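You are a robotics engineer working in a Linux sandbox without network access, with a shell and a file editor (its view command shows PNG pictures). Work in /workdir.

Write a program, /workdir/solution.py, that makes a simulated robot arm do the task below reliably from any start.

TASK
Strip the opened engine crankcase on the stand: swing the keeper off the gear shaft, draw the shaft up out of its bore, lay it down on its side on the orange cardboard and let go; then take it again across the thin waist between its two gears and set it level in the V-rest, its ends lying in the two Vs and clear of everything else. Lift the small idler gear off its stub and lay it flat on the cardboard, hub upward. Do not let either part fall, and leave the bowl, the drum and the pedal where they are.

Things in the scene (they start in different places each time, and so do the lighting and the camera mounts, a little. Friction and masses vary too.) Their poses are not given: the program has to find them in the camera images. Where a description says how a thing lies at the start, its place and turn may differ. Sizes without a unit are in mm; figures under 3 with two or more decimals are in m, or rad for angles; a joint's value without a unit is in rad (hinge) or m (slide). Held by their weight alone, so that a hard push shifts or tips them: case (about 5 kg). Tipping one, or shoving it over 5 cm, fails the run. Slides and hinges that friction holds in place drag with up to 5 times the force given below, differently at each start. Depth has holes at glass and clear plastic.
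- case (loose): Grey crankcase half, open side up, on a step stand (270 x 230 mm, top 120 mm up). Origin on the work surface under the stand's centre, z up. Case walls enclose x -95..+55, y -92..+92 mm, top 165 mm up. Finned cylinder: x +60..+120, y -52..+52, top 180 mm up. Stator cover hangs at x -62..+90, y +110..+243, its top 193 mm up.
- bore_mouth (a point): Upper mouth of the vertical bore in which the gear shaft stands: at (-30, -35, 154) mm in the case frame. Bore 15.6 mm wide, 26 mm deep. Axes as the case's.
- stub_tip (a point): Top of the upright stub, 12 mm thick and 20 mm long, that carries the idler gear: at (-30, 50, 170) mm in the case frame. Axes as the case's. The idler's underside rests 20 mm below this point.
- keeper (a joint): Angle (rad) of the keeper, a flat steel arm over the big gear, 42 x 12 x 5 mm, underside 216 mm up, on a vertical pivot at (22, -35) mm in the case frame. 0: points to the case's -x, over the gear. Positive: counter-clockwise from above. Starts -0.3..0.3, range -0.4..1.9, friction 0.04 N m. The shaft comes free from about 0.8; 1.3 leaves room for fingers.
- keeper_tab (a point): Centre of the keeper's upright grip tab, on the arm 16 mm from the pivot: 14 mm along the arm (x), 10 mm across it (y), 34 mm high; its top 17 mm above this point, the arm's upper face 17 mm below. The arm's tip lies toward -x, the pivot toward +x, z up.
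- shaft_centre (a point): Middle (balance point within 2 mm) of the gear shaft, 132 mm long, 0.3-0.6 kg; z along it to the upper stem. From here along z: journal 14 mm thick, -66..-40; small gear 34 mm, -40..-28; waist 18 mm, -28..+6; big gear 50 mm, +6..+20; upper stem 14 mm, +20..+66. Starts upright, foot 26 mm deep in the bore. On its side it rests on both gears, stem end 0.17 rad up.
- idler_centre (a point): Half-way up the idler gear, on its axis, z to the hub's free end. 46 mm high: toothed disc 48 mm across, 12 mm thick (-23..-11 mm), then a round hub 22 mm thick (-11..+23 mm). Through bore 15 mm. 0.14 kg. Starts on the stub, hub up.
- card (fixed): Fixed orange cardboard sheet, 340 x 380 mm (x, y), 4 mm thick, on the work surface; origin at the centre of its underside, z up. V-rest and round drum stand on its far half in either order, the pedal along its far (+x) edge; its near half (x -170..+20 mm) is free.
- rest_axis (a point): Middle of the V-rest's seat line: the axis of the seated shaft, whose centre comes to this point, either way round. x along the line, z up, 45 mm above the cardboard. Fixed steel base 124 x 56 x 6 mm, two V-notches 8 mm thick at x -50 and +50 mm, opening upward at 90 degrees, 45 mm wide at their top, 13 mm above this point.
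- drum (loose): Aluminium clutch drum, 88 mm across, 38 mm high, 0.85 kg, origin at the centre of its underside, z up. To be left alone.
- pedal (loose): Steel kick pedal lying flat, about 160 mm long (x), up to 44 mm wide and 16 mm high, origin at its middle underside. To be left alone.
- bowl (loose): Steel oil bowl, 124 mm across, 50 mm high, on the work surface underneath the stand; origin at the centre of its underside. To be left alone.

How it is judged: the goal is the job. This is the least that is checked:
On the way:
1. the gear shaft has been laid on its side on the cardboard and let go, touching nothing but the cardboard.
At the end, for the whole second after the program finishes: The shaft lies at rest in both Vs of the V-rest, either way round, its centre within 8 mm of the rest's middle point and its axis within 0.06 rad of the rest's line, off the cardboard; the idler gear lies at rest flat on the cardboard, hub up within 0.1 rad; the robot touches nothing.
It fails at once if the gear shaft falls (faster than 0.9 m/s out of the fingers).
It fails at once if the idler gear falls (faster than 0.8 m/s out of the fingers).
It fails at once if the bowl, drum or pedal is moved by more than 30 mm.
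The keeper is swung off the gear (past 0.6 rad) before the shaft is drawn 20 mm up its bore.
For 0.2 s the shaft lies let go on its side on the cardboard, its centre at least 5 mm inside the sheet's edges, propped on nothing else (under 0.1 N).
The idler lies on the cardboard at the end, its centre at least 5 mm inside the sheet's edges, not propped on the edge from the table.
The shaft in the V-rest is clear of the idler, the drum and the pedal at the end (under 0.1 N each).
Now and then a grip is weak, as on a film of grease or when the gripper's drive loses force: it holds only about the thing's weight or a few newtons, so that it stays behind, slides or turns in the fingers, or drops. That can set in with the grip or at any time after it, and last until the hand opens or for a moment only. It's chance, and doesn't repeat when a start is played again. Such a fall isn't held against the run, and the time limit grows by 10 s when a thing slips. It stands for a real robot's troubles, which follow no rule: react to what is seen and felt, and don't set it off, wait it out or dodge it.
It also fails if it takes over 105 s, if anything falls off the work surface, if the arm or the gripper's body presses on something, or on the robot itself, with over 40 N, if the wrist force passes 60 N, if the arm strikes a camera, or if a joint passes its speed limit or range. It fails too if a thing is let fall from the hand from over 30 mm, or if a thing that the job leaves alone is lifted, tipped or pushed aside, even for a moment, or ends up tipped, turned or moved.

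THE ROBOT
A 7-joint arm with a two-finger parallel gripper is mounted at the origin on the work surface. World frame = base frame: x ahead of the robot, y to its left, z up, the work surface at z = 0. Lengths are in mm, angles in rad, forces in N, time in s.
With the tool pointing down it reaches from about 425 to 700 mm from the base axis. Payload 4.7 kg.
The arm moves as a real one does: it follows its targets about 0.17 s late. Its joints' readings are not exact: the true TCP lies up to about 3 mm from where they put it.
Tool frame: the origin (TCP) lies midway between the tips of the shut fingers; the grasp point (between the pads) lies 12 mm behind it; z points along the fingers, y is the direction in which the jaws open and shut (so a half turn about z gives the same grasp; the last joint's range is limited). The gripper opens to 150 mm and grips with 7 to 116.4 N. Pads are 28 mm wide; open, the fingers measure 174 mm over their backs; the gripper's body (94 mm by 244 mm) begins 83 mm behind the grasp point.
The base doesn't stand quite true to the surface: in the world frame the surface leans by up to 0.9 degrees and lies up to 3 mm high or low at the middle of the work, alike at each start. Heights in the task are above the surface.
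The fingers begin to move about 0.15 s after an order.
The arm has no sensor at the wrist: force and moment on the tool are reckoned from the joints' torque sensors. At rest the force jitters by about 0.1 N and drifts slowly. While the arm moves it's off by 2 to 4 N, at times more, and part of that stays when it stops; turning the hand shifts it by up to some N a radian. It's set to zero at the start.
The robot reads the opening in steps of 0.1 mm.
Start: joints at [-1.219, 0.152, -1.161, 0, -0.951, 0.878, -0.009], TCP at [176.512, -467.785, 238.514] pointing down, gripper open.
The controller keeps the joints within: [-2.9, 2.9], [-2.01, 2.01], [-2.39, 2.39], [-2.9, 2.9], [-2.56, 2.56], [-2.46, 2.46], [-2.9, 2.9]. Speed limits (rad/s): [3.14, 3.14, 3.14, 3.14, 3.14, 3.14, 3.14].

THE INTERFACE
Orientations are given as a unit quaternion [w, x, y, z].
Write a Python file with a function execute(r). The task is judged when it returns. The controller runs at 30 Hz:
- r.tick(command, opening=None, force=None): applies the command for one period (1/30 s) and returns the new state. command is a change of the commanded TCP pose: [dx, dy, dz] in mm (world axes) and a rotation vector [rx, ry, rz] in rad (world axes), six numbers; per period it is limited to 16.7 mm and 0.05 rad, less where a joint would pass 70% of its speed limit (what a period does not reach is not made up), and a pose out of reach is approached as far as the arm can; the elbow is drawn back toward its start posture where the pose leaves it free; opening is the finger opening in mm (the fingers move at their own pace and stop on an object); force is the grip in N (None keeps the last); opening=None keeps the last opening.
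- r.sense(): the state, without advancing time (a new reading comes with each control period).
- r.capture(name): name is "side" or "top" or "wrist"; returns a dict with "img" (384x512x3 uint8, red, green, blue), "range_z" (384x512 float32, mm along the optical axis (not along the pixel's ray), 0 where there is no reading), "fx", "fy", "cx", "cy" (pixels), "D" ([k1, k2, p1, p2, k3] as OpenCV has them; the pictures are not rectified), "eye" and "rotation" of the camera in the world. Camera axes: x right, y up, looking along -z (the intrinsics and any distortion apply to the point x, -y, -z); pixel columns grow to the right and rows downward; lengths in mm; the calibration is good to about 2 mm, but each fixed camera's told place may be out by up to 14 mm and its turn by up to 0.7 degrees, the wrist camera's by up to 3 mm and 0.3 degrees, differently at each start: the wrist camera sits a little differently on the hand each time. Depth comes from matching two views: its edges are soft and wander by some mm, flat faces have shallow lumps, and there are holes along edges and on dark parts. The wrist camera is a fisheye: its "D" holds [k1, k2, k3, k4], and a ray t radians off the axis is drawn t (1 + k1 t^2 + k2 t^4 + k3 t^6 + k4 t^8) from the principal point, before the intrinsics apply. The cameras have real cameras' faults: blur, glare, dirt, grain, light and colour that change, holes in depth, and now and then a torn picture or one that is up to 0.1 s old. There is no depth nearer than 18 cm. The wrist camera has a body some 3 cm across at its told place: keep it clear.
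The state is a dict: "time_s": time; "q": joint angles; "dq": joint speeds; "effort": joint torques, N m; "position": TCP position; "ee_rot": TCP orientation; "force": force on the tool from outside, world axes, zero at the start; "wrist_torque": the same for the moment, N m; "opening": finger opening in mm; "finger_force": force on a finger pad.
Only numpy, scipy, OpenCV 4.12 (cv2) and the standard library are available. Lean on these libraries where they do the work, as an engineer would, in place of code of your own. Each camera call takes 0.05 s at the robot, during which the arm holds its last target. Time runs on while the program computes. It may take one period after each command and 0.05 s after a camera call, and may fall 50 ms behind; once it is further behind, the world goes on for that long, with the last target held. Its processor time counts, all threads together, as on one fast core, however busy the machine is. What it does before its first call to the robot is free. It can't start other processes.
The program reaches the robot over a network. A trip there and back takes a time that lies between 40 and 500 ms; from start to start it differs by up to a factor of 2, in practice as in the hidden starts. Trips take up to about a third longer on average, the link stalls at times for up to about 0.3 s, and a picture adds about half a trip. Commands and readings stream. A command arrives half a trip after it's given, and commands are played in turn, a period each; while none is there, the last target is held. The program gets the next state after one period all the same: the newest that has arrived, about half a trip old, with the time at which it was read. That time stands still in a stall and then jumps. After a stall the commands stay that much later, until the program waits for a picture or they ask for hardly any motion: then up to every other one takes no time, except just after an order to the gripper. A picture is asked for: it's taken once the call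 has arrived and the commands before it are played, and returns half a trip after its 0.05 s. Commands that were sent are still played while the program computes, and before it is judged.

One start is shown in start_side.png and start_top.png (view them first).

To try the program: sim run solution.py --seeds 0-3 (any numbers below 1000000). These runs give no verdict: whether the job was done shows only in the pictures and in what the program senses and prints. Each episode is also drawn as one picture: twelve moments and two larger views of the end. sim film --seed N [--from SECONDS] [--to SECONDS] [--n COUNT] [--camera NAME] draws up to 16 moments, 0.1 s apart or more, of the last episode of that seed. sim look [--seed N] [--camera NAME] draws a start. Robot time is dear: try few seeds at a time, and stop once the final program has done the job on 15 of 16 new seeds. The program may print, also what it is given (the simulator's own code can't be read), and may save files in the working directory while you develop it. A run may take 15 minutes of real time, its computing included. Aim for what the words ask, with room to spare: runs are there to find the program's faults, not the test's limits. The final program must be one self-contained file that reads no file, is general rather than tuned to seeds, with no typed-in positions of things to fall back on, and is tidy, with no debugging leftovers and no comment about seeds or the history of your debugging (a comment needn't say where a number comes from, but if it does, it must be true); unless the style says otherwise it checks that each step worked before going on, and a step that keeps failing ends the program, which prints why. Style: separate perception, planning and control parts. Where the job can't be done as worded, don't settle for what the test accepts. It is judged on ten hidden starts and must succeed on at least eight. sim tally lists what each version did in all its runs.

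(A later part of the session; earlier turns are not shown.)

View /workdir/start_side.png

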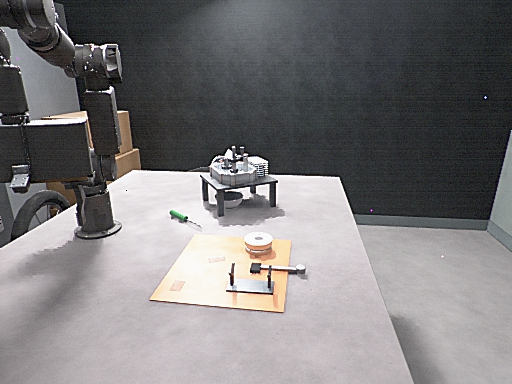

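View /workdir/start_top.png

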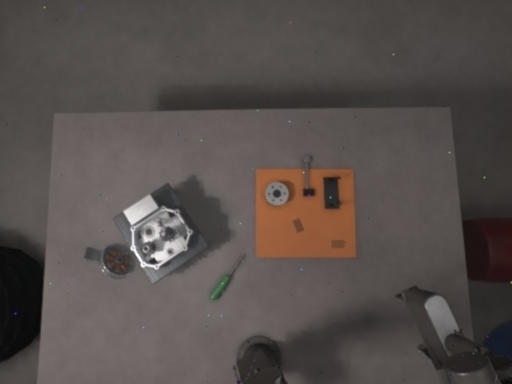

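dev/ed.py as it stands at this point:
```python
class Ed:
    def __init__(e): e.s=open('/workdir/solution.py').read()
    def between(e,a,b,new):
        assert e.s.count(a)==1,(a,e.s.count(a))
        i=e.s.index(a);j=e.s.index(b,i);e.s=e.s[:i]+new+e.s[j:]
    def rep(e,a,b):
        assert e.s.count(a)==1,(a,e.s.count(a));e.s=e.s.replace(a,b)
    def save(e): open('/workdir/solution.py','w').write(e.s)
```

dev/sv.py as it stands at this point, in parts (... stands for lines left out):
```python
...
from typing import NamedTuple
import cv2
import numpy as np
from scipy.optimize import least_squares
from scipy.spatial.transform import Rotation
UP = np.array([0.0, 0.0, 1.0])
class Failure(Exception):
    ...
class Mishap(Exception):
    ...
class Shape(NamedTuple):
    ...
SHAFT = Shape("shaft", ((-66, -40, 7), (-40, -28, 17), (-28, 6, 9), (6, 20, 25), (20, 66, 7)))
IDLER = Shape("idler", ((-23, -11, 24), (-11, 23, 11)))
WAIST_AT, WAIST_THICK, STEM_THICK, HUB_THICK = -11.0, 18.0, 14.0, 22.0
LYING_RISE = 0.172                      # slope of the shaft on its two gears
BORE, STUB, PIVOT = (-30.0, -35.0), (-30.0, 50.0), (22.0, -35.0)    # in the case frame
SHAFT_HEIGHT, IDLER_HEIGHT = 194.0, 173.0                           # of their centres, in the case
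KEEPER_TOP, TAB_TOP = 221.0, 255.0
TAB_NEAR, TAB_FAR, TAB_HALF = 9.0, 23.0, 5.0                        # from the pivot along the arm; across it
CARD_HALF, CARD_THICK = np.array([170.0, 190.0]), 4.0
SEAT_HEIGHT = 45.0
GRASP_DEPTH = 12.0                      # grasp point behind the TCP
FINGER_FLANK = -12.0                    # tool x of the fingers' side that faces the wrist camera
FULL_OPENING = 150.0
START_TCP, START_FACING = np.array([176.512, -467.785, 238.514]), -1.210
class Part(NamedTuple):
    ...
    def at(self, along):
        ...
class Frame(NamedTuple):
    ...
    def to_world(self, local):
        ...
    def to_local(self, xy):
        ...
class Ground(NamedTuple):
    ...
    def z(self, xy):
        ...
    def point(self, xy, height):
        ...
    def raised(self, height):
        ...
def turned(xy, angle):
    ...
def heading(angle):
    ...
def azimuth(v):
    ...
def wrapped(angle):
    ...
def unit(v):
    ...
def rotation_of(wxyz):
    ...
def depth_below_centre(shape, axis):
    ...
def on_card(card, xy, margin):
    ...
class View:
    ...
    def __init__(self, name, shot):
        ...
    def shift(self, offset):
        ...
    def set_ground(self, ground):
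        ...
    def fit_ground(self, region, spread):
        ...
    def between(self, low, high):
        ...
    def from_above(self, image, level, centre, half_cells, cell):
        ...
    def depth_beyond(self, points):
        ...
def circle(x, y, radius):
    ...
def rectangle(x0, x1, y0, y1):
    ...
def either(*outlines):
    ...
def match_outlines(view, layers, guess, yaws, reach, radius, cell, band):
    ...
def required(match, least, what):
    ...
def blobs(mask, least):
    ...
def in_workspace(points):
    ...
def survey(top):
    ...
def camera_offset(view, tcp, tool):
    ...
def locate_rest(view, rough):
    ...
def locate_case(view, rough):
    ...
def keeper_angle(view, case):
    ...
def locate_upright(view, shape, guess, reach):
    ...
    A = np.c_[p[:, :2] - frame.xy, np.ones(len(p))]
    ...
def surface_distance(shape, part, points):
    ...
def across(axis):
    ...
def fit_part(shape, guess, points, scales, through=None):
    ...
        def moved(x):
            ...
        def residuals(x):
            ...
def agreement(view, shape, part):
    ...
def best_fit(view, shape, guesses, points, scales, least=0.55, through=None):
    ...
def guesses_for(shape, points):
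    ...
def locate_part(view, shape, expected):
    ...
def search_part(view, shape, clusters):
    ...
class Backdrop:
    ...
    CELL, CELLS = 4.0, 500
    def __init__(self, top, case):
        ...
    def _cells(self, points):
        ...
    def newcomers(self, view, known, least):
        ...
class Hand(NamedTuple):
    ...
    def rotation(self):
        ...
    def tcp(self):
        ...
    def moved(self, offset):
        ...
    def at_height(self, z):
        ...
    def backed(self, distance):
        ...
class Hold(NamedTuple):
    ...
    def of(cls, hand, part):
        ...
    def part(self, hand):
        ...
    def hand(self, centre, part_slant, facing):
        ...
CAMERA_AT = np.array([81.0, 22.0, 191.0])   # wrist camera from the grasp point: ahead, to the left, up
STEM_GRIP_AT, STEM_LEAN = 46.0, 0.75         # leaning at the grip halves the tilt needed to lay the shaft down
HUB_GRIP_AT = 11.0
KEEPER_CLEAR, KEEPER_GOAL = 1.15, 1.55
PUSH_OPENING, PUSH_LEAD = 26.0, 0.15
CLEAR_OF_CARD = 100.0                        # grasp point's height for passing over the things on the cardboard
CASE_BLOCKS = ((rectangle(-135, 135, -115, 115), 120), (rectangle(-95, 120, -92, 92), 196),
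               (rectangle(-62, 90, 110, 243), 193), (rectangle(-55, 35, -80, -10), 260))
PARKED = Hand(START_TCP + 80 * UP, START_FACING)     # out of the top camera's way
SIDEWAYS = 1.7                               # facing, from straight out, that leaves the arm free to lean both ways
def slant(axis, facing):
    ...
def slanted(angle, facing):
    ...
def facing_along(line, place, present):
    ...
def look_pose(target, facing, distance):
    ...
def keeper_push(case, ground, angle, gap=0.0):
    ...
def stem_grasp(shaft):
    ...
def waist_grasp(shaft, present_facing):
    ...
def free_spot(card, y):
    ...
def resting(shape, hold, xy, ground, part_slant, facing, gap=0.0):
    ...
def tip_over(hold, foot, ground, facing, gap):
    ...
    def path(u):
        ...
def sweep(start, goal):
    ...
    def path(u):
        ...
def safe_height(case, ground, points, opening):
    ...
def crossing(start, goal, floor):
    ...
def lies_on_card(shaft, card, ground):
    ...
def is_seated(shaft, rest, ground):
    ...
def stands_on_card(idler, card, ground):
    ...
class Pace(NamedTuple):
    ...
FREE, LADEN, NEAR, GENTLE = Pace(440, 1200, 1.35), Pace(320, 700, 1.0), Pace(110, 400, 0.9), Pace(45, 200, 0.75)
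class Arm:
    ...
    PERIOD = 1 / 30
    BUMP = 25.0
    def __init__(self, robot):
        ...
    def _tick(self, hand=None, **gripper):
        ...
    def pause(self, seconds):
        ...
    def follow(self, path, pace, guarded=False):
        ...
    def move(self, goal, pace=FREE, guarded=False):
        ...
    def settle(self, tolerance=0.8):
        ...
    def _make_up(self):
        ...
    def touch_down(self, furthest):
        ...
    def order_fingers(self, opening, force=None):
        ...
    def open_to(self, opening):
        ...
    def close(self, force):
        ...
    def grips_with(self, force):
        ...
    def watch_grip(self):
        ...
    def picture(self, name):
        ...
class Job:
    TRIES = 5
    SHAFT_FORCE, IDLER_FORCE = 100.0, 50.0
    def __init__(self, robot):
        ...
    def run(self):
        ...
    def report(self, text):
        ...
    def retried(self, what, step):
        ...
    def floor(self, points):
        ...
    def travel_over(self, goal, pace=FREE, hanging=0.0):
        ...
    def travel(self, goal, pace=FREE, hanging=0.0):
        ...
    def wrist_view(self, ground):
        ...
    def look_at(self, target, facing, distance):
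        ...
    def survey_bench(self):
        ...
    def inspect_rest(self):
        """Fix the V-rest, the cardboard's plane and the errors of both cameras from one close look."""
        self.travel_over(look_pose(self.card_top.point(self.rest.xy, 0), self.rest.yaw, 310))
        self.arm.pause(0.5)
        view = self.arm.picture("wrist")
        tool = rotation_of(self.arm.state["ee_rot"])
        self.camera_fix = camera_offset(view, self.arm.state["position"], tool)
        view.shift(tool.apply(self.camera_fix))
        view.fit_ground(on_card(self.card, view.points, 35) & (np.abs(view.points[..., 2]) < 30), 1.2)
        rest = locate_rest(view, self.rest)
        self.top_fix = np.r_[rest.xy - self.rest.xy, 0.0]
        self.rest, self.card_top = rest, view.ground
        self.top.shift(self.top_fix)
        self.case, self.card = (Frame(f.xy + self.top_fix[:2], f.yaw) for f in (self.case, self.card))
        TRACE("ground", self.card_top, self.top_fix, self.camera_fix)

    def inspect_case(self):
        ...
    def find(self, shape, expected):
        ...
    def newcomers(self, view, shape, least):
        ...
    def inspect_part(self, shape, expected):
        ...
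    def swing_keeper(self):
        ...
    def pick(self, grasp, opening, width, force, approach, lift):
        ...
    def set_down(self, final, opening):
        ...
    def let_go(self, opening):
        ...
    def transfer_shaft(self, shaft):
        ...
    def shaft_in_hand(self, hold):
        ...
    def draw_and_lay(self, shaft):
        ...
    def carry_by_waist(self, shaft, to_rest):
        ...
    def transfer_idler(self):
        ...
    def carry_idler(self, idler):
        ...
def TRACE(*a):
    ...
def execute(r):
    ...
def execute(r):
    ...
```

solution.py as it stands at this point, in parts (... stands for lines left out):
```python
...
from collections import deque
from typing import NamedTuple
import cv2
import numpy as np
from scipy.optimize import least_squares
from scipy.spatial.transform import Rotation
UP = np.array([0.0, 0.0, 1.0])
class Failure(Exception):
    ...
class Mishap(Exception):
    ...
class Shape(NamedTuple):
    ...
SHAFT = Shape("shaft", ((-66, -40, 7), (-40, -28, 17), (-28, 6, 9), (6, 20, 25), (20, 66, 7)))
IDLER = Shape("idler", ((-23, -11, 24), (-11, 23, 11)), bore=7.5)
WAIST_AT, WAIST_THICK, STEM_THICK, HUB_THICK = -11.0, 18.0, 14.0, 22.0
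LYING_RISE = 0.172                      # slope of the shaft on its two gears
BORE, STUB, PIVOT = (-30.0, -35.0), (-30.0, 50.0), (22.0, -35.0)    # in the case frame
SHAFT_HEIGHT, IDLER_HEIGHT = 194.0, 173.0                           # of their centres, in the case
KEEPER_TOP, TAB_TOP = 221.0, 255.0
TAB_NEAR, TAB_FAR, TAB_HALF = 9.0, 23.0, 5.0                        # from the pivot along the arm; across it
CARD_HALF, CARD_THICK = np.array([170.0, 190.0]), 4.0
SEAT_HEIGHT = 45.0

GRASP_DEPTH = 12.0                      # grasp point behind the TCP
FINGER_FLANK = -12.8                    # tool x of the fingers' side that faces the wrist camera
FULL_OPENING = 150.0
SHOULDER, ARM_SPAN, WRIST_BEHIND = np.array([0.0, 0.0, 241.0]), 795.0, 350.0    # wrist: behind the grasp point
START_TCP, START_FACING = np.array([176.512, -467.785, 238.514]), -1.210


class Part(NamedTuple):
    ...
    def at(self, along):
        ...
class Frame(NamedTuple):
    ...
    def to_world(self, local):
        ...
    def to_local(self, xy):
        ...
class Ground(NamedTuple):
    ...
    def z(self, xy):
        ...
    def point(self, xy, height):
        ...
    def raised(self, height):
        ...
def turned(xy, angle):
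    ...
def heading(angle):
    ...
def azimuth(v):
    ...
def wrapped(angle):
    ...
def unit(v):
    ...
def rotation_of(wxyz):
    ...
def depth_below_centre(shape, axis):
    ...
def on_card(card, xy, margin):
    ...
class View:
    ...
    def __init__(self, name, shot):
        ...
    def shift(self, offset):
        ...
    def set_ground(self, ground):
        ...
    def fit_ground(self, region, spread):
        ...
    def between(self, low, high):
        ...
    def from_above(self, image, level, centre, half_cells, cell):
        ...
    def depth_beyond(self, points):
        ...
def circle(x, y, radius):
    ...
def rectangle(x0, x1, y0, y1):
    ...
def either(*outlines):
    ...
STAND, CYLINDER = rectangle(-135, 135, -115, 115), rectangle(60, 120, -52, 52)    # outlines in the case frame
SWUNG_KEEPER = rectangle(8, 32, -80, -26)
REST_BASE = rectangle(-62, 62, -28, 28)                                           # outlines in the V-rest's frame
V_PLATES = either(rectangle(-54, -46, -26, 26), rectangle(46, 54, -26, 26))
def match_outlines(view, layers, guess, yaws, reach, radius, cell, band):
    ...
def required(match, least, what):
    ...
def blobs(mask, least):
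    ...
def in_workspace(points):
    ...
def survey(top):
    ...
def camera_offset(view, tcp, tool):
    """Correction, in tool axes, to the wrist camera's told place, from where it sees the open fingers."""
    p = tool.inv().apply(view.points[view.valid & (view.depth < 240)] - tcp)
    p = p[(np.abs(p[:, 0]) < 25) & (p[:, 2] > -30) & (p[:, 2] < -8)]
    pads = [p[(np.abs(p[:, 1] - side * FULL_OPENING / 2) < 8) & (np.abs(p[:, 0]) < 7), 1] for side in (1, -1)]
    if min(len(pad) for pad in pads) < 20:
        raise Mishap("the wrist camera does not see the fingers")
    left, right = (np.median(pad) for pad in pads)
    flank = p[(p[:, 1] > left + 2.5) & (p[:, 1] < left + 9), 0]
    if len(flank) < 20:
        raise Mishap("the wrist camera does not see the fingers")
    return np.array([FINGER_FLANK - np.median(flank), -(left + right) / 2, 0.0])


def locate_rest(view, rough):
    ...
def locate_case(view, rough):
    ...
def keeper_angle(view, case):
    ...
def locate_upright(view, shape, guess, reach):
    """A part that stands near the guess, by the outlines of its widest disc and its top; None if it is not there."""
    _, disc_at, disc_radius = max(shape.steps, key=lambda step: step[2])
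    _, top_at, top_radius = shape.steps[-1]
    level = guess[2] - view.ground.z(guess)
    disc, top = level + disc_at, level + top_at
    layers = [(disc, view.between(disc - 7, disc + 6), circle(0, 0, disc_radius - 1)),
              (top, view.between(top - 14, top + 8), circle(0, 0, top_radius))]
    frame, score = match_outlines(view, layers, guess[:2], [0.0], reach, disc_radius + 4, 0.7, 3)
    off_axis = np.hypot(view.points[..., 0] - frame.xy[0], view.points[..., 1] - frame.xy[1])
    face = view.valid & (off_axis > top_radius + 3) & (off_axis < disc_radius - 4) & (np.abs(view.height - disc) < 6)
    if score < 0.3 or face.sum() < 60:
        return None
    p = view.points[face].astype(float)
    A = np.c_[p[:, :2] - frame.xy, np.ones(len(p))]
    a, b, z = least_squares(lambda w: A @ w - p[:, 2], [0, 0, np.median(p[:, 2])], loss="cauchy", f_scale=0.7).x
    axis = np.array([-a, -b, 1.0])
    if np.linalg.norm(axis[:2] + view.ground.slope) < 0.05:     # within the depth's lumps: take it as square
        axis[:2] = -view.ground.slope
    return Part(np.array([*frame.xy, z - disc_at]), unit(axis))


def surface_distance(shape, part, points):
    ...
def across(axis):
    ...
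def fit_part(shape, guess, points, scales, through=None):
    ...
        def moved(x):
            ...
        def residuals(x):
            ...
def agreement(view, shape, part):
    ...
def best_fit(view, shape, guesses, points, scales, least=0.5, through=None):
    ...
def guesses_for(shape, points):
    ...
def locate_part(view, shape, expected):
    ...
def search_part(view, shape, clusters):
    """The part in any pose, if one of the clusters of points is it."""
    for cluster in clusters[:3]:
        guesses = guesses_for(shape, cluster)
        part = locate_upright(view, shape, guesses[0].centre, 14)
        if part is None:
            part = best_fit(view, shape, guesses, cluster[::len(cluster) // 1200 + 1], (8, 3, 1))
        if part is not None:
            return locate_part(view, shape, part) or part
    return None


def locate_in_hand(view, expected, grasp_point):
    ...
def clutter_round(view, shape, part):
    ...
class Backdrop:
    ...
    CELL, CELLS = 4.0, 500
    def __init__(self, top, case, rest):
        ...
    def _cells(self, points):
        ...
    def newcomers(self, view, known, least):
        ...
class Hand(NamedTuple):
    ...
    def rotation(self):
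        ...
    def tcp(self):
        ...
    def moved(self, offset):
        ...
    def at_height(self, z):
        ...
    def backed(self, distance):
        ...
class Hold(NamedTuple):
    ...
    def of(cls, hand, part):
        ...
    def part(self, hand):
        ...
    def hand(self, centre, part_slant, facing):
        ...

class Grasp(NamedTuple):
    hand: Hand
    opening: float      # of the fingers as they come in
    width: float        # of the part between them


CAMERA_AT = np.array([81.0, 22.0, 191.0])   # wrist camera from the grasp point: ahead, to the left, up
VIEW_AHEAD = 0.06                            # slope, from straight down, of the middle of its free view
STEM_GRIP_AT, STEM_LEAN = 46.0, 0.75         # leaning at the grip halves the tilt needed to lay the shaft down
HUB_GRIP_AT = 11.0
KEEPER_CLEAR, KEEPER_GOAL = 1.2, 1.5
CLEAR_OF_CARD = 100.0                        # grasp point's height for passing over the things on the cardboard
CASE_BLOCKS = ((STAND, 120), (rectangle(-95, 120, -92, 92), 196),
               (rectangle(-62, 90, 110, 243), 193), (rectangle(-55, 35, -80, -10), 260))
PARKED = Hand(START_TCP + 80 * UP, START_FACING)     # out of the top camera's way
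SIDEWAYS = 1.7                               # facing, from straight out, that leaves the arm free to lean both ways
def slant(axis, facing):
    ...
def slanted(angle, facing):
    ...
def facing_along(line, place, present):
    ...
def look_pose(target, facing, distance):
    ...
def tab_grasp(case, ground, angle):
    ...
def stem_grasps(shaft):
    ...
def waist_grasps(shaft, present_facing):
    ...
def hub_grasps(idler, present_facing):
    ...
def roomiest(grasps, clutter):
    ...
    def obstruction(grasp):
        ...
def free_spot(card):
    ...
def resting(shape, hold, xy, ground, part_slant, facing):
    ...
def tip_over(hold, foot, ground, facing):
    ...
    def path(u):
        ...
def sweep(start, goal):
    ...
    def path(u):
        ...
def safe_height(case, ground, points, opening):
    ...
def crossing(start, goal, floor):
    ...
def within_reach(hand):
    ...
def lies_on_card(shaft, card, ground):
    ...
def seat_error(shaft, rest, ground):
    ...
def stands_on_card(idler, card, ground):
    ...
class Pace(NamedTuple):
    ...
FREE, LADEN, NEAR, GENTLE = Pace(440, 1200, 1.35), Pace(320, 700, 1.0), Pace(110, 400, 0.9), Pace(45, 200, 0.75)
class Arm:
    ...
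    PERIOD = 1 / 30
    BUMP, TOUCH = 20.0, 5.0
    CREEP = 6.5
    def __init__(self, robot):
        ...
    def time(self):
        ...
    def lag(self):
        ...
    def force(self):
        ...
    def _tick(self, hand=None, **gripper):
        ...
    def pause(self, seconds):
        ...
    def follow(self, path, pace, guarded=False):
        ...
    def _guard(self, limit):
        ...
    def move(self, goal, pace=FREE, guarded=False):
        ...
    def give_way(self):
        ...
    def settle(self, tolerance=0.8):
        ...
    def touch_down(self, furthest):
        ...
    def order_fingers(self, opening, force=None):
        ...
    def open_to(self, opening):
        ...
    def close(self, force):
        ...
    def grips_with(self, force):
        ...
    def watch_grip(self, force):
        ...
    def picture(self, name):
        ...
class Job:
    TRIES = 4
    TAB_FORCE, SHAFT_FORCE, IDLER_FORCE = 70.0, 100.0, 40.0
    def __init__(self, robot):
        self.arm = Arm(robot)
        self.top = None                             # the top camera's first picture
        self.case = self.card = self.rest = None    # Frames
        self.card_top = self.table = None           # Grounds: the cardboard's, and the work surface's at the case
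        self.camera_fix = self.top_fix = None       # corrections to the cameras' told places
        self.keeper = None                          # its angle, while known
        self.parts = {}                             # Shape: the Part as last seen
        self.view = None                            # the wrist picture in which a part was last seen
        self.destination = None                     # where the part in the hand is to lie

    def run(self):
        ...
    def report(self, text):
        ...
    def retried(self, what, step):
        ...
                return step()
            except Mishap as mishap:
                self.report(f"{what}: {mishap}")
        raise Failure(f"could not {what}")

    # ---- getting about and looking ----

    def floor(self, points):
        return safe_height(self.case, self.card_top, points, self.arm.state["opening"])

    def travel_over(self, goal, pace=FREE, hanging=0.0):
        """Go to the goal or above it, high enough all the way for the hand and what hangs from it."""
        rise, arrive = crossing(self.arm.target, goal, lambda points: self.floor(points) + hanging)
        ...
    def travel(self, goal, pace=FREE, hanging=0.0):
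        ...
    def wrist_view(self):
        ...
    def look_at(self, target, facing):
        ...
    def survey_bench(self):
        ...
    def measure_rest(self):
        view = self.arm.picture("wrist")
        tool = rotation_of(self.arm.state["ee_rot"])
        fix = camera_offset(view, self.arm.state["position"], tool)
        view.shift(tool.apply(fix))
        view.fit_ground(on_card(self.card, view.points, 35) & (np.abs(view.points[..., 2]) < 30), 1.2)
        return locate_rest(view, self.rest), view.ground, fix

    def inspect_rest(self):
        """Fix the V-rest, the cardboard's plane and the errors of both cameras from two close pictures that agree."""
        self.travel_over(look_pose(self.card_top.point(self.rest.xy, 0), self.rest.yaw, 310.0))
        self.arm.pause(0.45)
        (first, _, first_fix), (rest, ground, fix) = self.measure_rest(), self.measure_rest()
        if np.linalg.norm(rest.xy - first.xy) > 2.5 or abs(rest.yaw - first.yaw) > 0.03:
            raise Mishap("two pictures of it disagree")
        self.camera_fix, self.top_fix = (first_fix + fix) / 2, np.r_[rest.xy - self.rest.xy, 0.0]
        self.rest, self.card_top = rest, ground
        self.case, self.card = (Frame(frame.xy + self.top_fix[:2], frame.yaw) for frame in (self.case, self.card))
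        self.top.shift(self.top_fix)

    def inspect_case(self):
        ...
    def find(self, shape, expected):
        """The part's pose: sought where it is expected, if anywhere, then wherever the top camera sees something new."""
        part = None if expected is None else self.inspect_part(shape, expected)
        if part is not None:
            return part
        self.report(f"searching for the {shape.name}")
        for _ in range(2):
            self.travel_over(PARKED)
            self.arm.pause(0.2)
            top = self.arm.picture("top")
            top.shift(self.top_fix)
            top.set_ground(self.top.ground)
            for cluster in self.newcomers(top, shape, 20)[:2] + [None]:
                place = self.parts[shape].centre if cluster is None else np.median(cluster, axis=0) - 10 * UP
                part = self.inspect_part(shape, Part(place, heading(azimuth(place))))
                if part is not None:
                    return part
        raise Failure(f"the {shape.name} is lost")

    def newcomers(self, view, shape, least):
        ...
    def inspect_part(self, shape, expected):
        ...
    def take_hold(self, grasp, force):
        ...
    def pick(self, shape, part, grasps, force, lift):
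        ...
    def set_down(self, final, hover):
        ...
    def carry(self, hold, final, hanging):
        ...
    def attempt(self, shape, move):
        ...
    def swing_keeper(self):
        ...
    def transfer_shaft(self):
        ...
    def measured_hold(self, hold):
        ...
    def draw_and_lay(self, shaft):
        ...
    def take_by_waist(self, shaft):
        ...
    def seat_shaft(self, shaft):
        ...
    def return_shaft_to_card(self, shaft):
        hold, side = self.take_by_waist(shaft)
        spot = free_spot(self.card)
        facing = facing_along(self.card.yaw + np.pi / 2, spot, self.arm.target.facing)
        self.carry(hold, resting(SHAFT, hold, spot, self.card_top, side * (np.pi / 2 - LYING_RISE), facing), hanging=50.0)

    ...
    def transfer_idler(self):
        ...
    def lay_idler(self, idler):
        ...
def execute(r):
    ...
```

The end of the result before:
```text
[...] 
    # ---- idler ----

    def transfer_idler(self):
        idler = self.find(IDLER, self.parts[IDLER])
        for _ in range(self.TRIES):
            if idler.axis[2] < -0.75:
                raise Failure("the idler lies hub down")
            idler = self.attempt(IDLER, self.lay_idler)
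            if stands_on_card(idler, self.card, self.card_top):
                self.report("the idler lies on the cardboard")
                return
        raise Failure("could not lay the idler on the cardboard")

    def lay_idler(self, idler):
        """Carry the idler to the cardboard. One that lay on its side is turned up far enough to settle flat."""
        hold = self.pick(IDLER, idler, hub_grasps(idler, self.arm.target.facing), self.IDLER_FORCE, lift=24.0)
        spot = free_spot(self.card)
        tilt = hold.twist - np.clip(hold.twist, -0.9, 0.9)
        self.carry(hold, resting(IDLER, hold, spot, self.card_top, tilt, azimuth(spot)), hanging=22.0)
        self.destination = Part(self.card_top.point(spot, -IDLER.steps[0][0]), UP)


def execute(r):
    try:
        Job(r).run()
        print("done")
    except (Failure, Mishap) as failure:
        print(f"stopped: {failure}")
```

```bash
cd /workdir && cat > dev/p11.py <<'E'
from ed import Ed
e=Ed()
e.rep('''            for cluster in self.newcomers(top, shape, 20)[:2] + [None]:
                place = self.parts[shape].centre if cluster is None else np.median(cluster, axis=0) - 10 * UP
''','''            places = [np.median(cluster, axis=0) - 10 * UP for cluster in self.newcomers(top, shape, 20)[:2]]
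            for place in places + [self.parts[shape].centre]:
''')
e.rep('''"""The part's pose: sought where it is expected, if anywhere, then wherever the top camera sees something new."""''',
 '''"""The part's pose: sought where expected, then where the top camera sees something new, then where it was."""''')
e.rep('''        self.carry(hold, resting(SHAFT, hold, spot, self.card_top, side * (np.pi / 2 - LYING_RISE), facing), hanging=50.0)
''','''        final = resting(SHAFT, hold, spot, self.card_top, side * (np.pi / 2 - LYING_RISE), facing)
        self.carry(hold, final, hanging=50.0)
''')
e.rep('''from where it sees the open fingers."""''','''from where it sees the open fingers.

    None if the depth has too few readings on them.
    """''')
e.s=e.s.replace('''        raise Mishap("the wrist camera does not see the fingers")''','''        return None''')
e.rep('''        view.shift(tool.apply(fix))
''','''        if fix is not None:
            self.camera_fixes.append(fix)
        if not self.camera_fixes:
            raise Mishap("the wrist camera does not see the fingers")
        view.shift(tool.apply(self.camera_fix))
''')
e.rep('view.ground, fix\n','view.ground\n')
e.rep('(first, _, first_fix), (rest, ground, fix) =','(first, _), (rest, ground) =')
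e.rep('self.camera_fix, self.top_fix = (first_fix + fix) / 2, np.r_[rest.xy - self.rest.xy, 0.0]','self.top_fix = np.r_[rest.xy - self.rest.xy, 0.0]')
e.rep('''        self.camera_fix = self.top_fix = None       # corrections to the cameras' told places
''','''        self.camera_fixes = []                      # measured corrections to the wrist camera's told place
        self.top_fix = None                         # correction to the top camera's told place
''')
e.rep('''    def floor(self, points):''','''    @property
    def camera_fix(self):
        return np.median(self.camera_fixes, axis=0)

    def floor(self, points):''')
e.rep('191.0])   # wrist','191.0])    # wrist')
e.rep("# tool x of the fingers' side that faces the wrist camera","# tool x at which the depth shows the fingers' side toward the wrist camera")
e.save()
E
python3 dev/p11.py; awk 'length>120{print FILENAME": "FNR}' solution.py; wc -l solution.py; sim run solution.py --seeds 100-107 | grep -v printed
```

```text
1202 solution.py
seed 100: ran (68.79 s, 0.61 s of it while the program computed)
  peaks (forces smoothed over 0.04 s; joint_speed as a share of its limit): {'wrist_N': 10.4, 'joint_speed': 0.37}
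     15.0 s  the keeper is swung to 1.43 rad
     34.8 s  the shaft lies on the cardboard
     48.5 s  the shaft is seated in the V-rest, 1.0 mm and 0.003 rad off
     67.5 s  the idler lies on the cardboard
    done
seed 101: ran (67.11 s, 0.59 s of it while the program computed)
  peaks (forces smoothed over 0.04 s; joint_speed as a share of its limit): {'wrist_N': 12.16, 'joint_speed': 0.4}
     14.1 s  the keeper is swung to 1.49 rad
     34.0 s  the shaft lies on the cardboard
     46.4 s  the shaft is seated in the V-rest, 0.5 mm and 0.002 rad off
     65.8 s  the idler lies on the cardboard
    done
seed 102: ran (68.47 s, 0.66 s of it while the program computed)
  peaks (forces smoothed over 0.04 s; joint_speed as a share of its limit): {'wrist_N': 15.28, 'joint_speed': 0.4}
     14.7 s  the keeper is swung to 1.49 rad
     34.4 s  the shaft lies on the cardboard
     47.5 s  the shaft is seated in the V-rest, 1.9 mm and 0.009 rad off
     67.1 s  the idler lies on the cardboard
    done
seed 103: ran (65.89 s, 0.61 s of it while the program computed)
  peaks (forces smoothed over 0.04 s; joint_speed as a share of its limit): {'wrist_N': 15.35, 'joint_speed': 0.38}
     14.2 s  the keeper is swung to 1.42 rad
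     34.2 s  the shaft lies on the cardboard
     46.6 s  the shaft is seated in the V-rest, 0.6 mm and 0.008 rad off
     64.5 s  the idler lies on the cardboard
    done
seed 104: ran (67.74 s, 0.61 s of it while the program computed)
  peaks (forces smoothed over 0.04 s; joint_speed as a share of its limit): {'wrist_N': 13.08, 'joint_speed': 0.38}
     13.5 s  the keeper is swung to 1.51 rad
     33.6 s  the shaft lies on the cardboard
     46.4 s  the shaft is seated in the V-rest, 1.0 mm and 0.001 rad off
     54.0 s  the grip is weak: taking hold again
     66.4 s  the idler lies on the cardboard
    done
seed 105: ran (69.95 s, 0.6 s of it while the program computed)
  peaks (forces smoothed over 0.04 s; joint_speed as a share of its limit): {'wrist_N': 16.77, 'joint_speed': 0.34}
     14.9 s  the keeper is swung to 1.43 rad
     35.5 s  the shaft lies on the cardboard
     48.5 s  the shaft is seated in the V-rest, 0.7 mm and 0.008 rad off
     68.6 s  the idler lies on the cardboard
    done
seed 106: ran (70.93 s, 0.59 s of it while the program computed)
  peaks (forces smoothed over 0.04 s; joint_speed as a share of its limit): {'wrist_N': 14.3, 'joint_speed': 0.39}
     15.5 s  the keeper is swung to 1.41 rad
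     36.1 s  the shaft lies on the cardboard
     50.1 s  the shaft is seated in the V-rest, 1.1 mm and 0.001 rad off
     69.5 s  the idler lies on the cardboard
    done
seed 107: ran (68.13 s, 0.61 s of it while the program computed)
  peaks (forces smoothed over 0.04 s; joint_speed as a share of its limit): {'wrist_N': 12.82, 'joint_speed': 0.39}
     13.9 s  the keeper is swung to 1.51 rad
     33.7 s  the shaft lies on the cardboard
     47.0 s  the shaft is seated in the V-rest, 0.9 mm and 0.005 rad off
     66.8 s  the idler lies on the cardboard
    done
seed 100 drawn, picture: /workdir/pics/film_58_100.png
seed 101 drawn, picture: /workdir/pics/film_58_101.png
seed 102 drawn, picture: /workdir/pics/film_58_102.png
seed 103 drawn, picture: /workdir/pics/film_58_103.png
seed 104 drawn, picture: /workdir/pics/film_58_104.png
seed 105 drawn, picture: /workdir/pics/film_58_105.png
seed 106 drawn, picture: /workdir/pics/film_58_106.png
seed 107 drawn, picture: /workdir/pics/film_58_107.png
8 run
```

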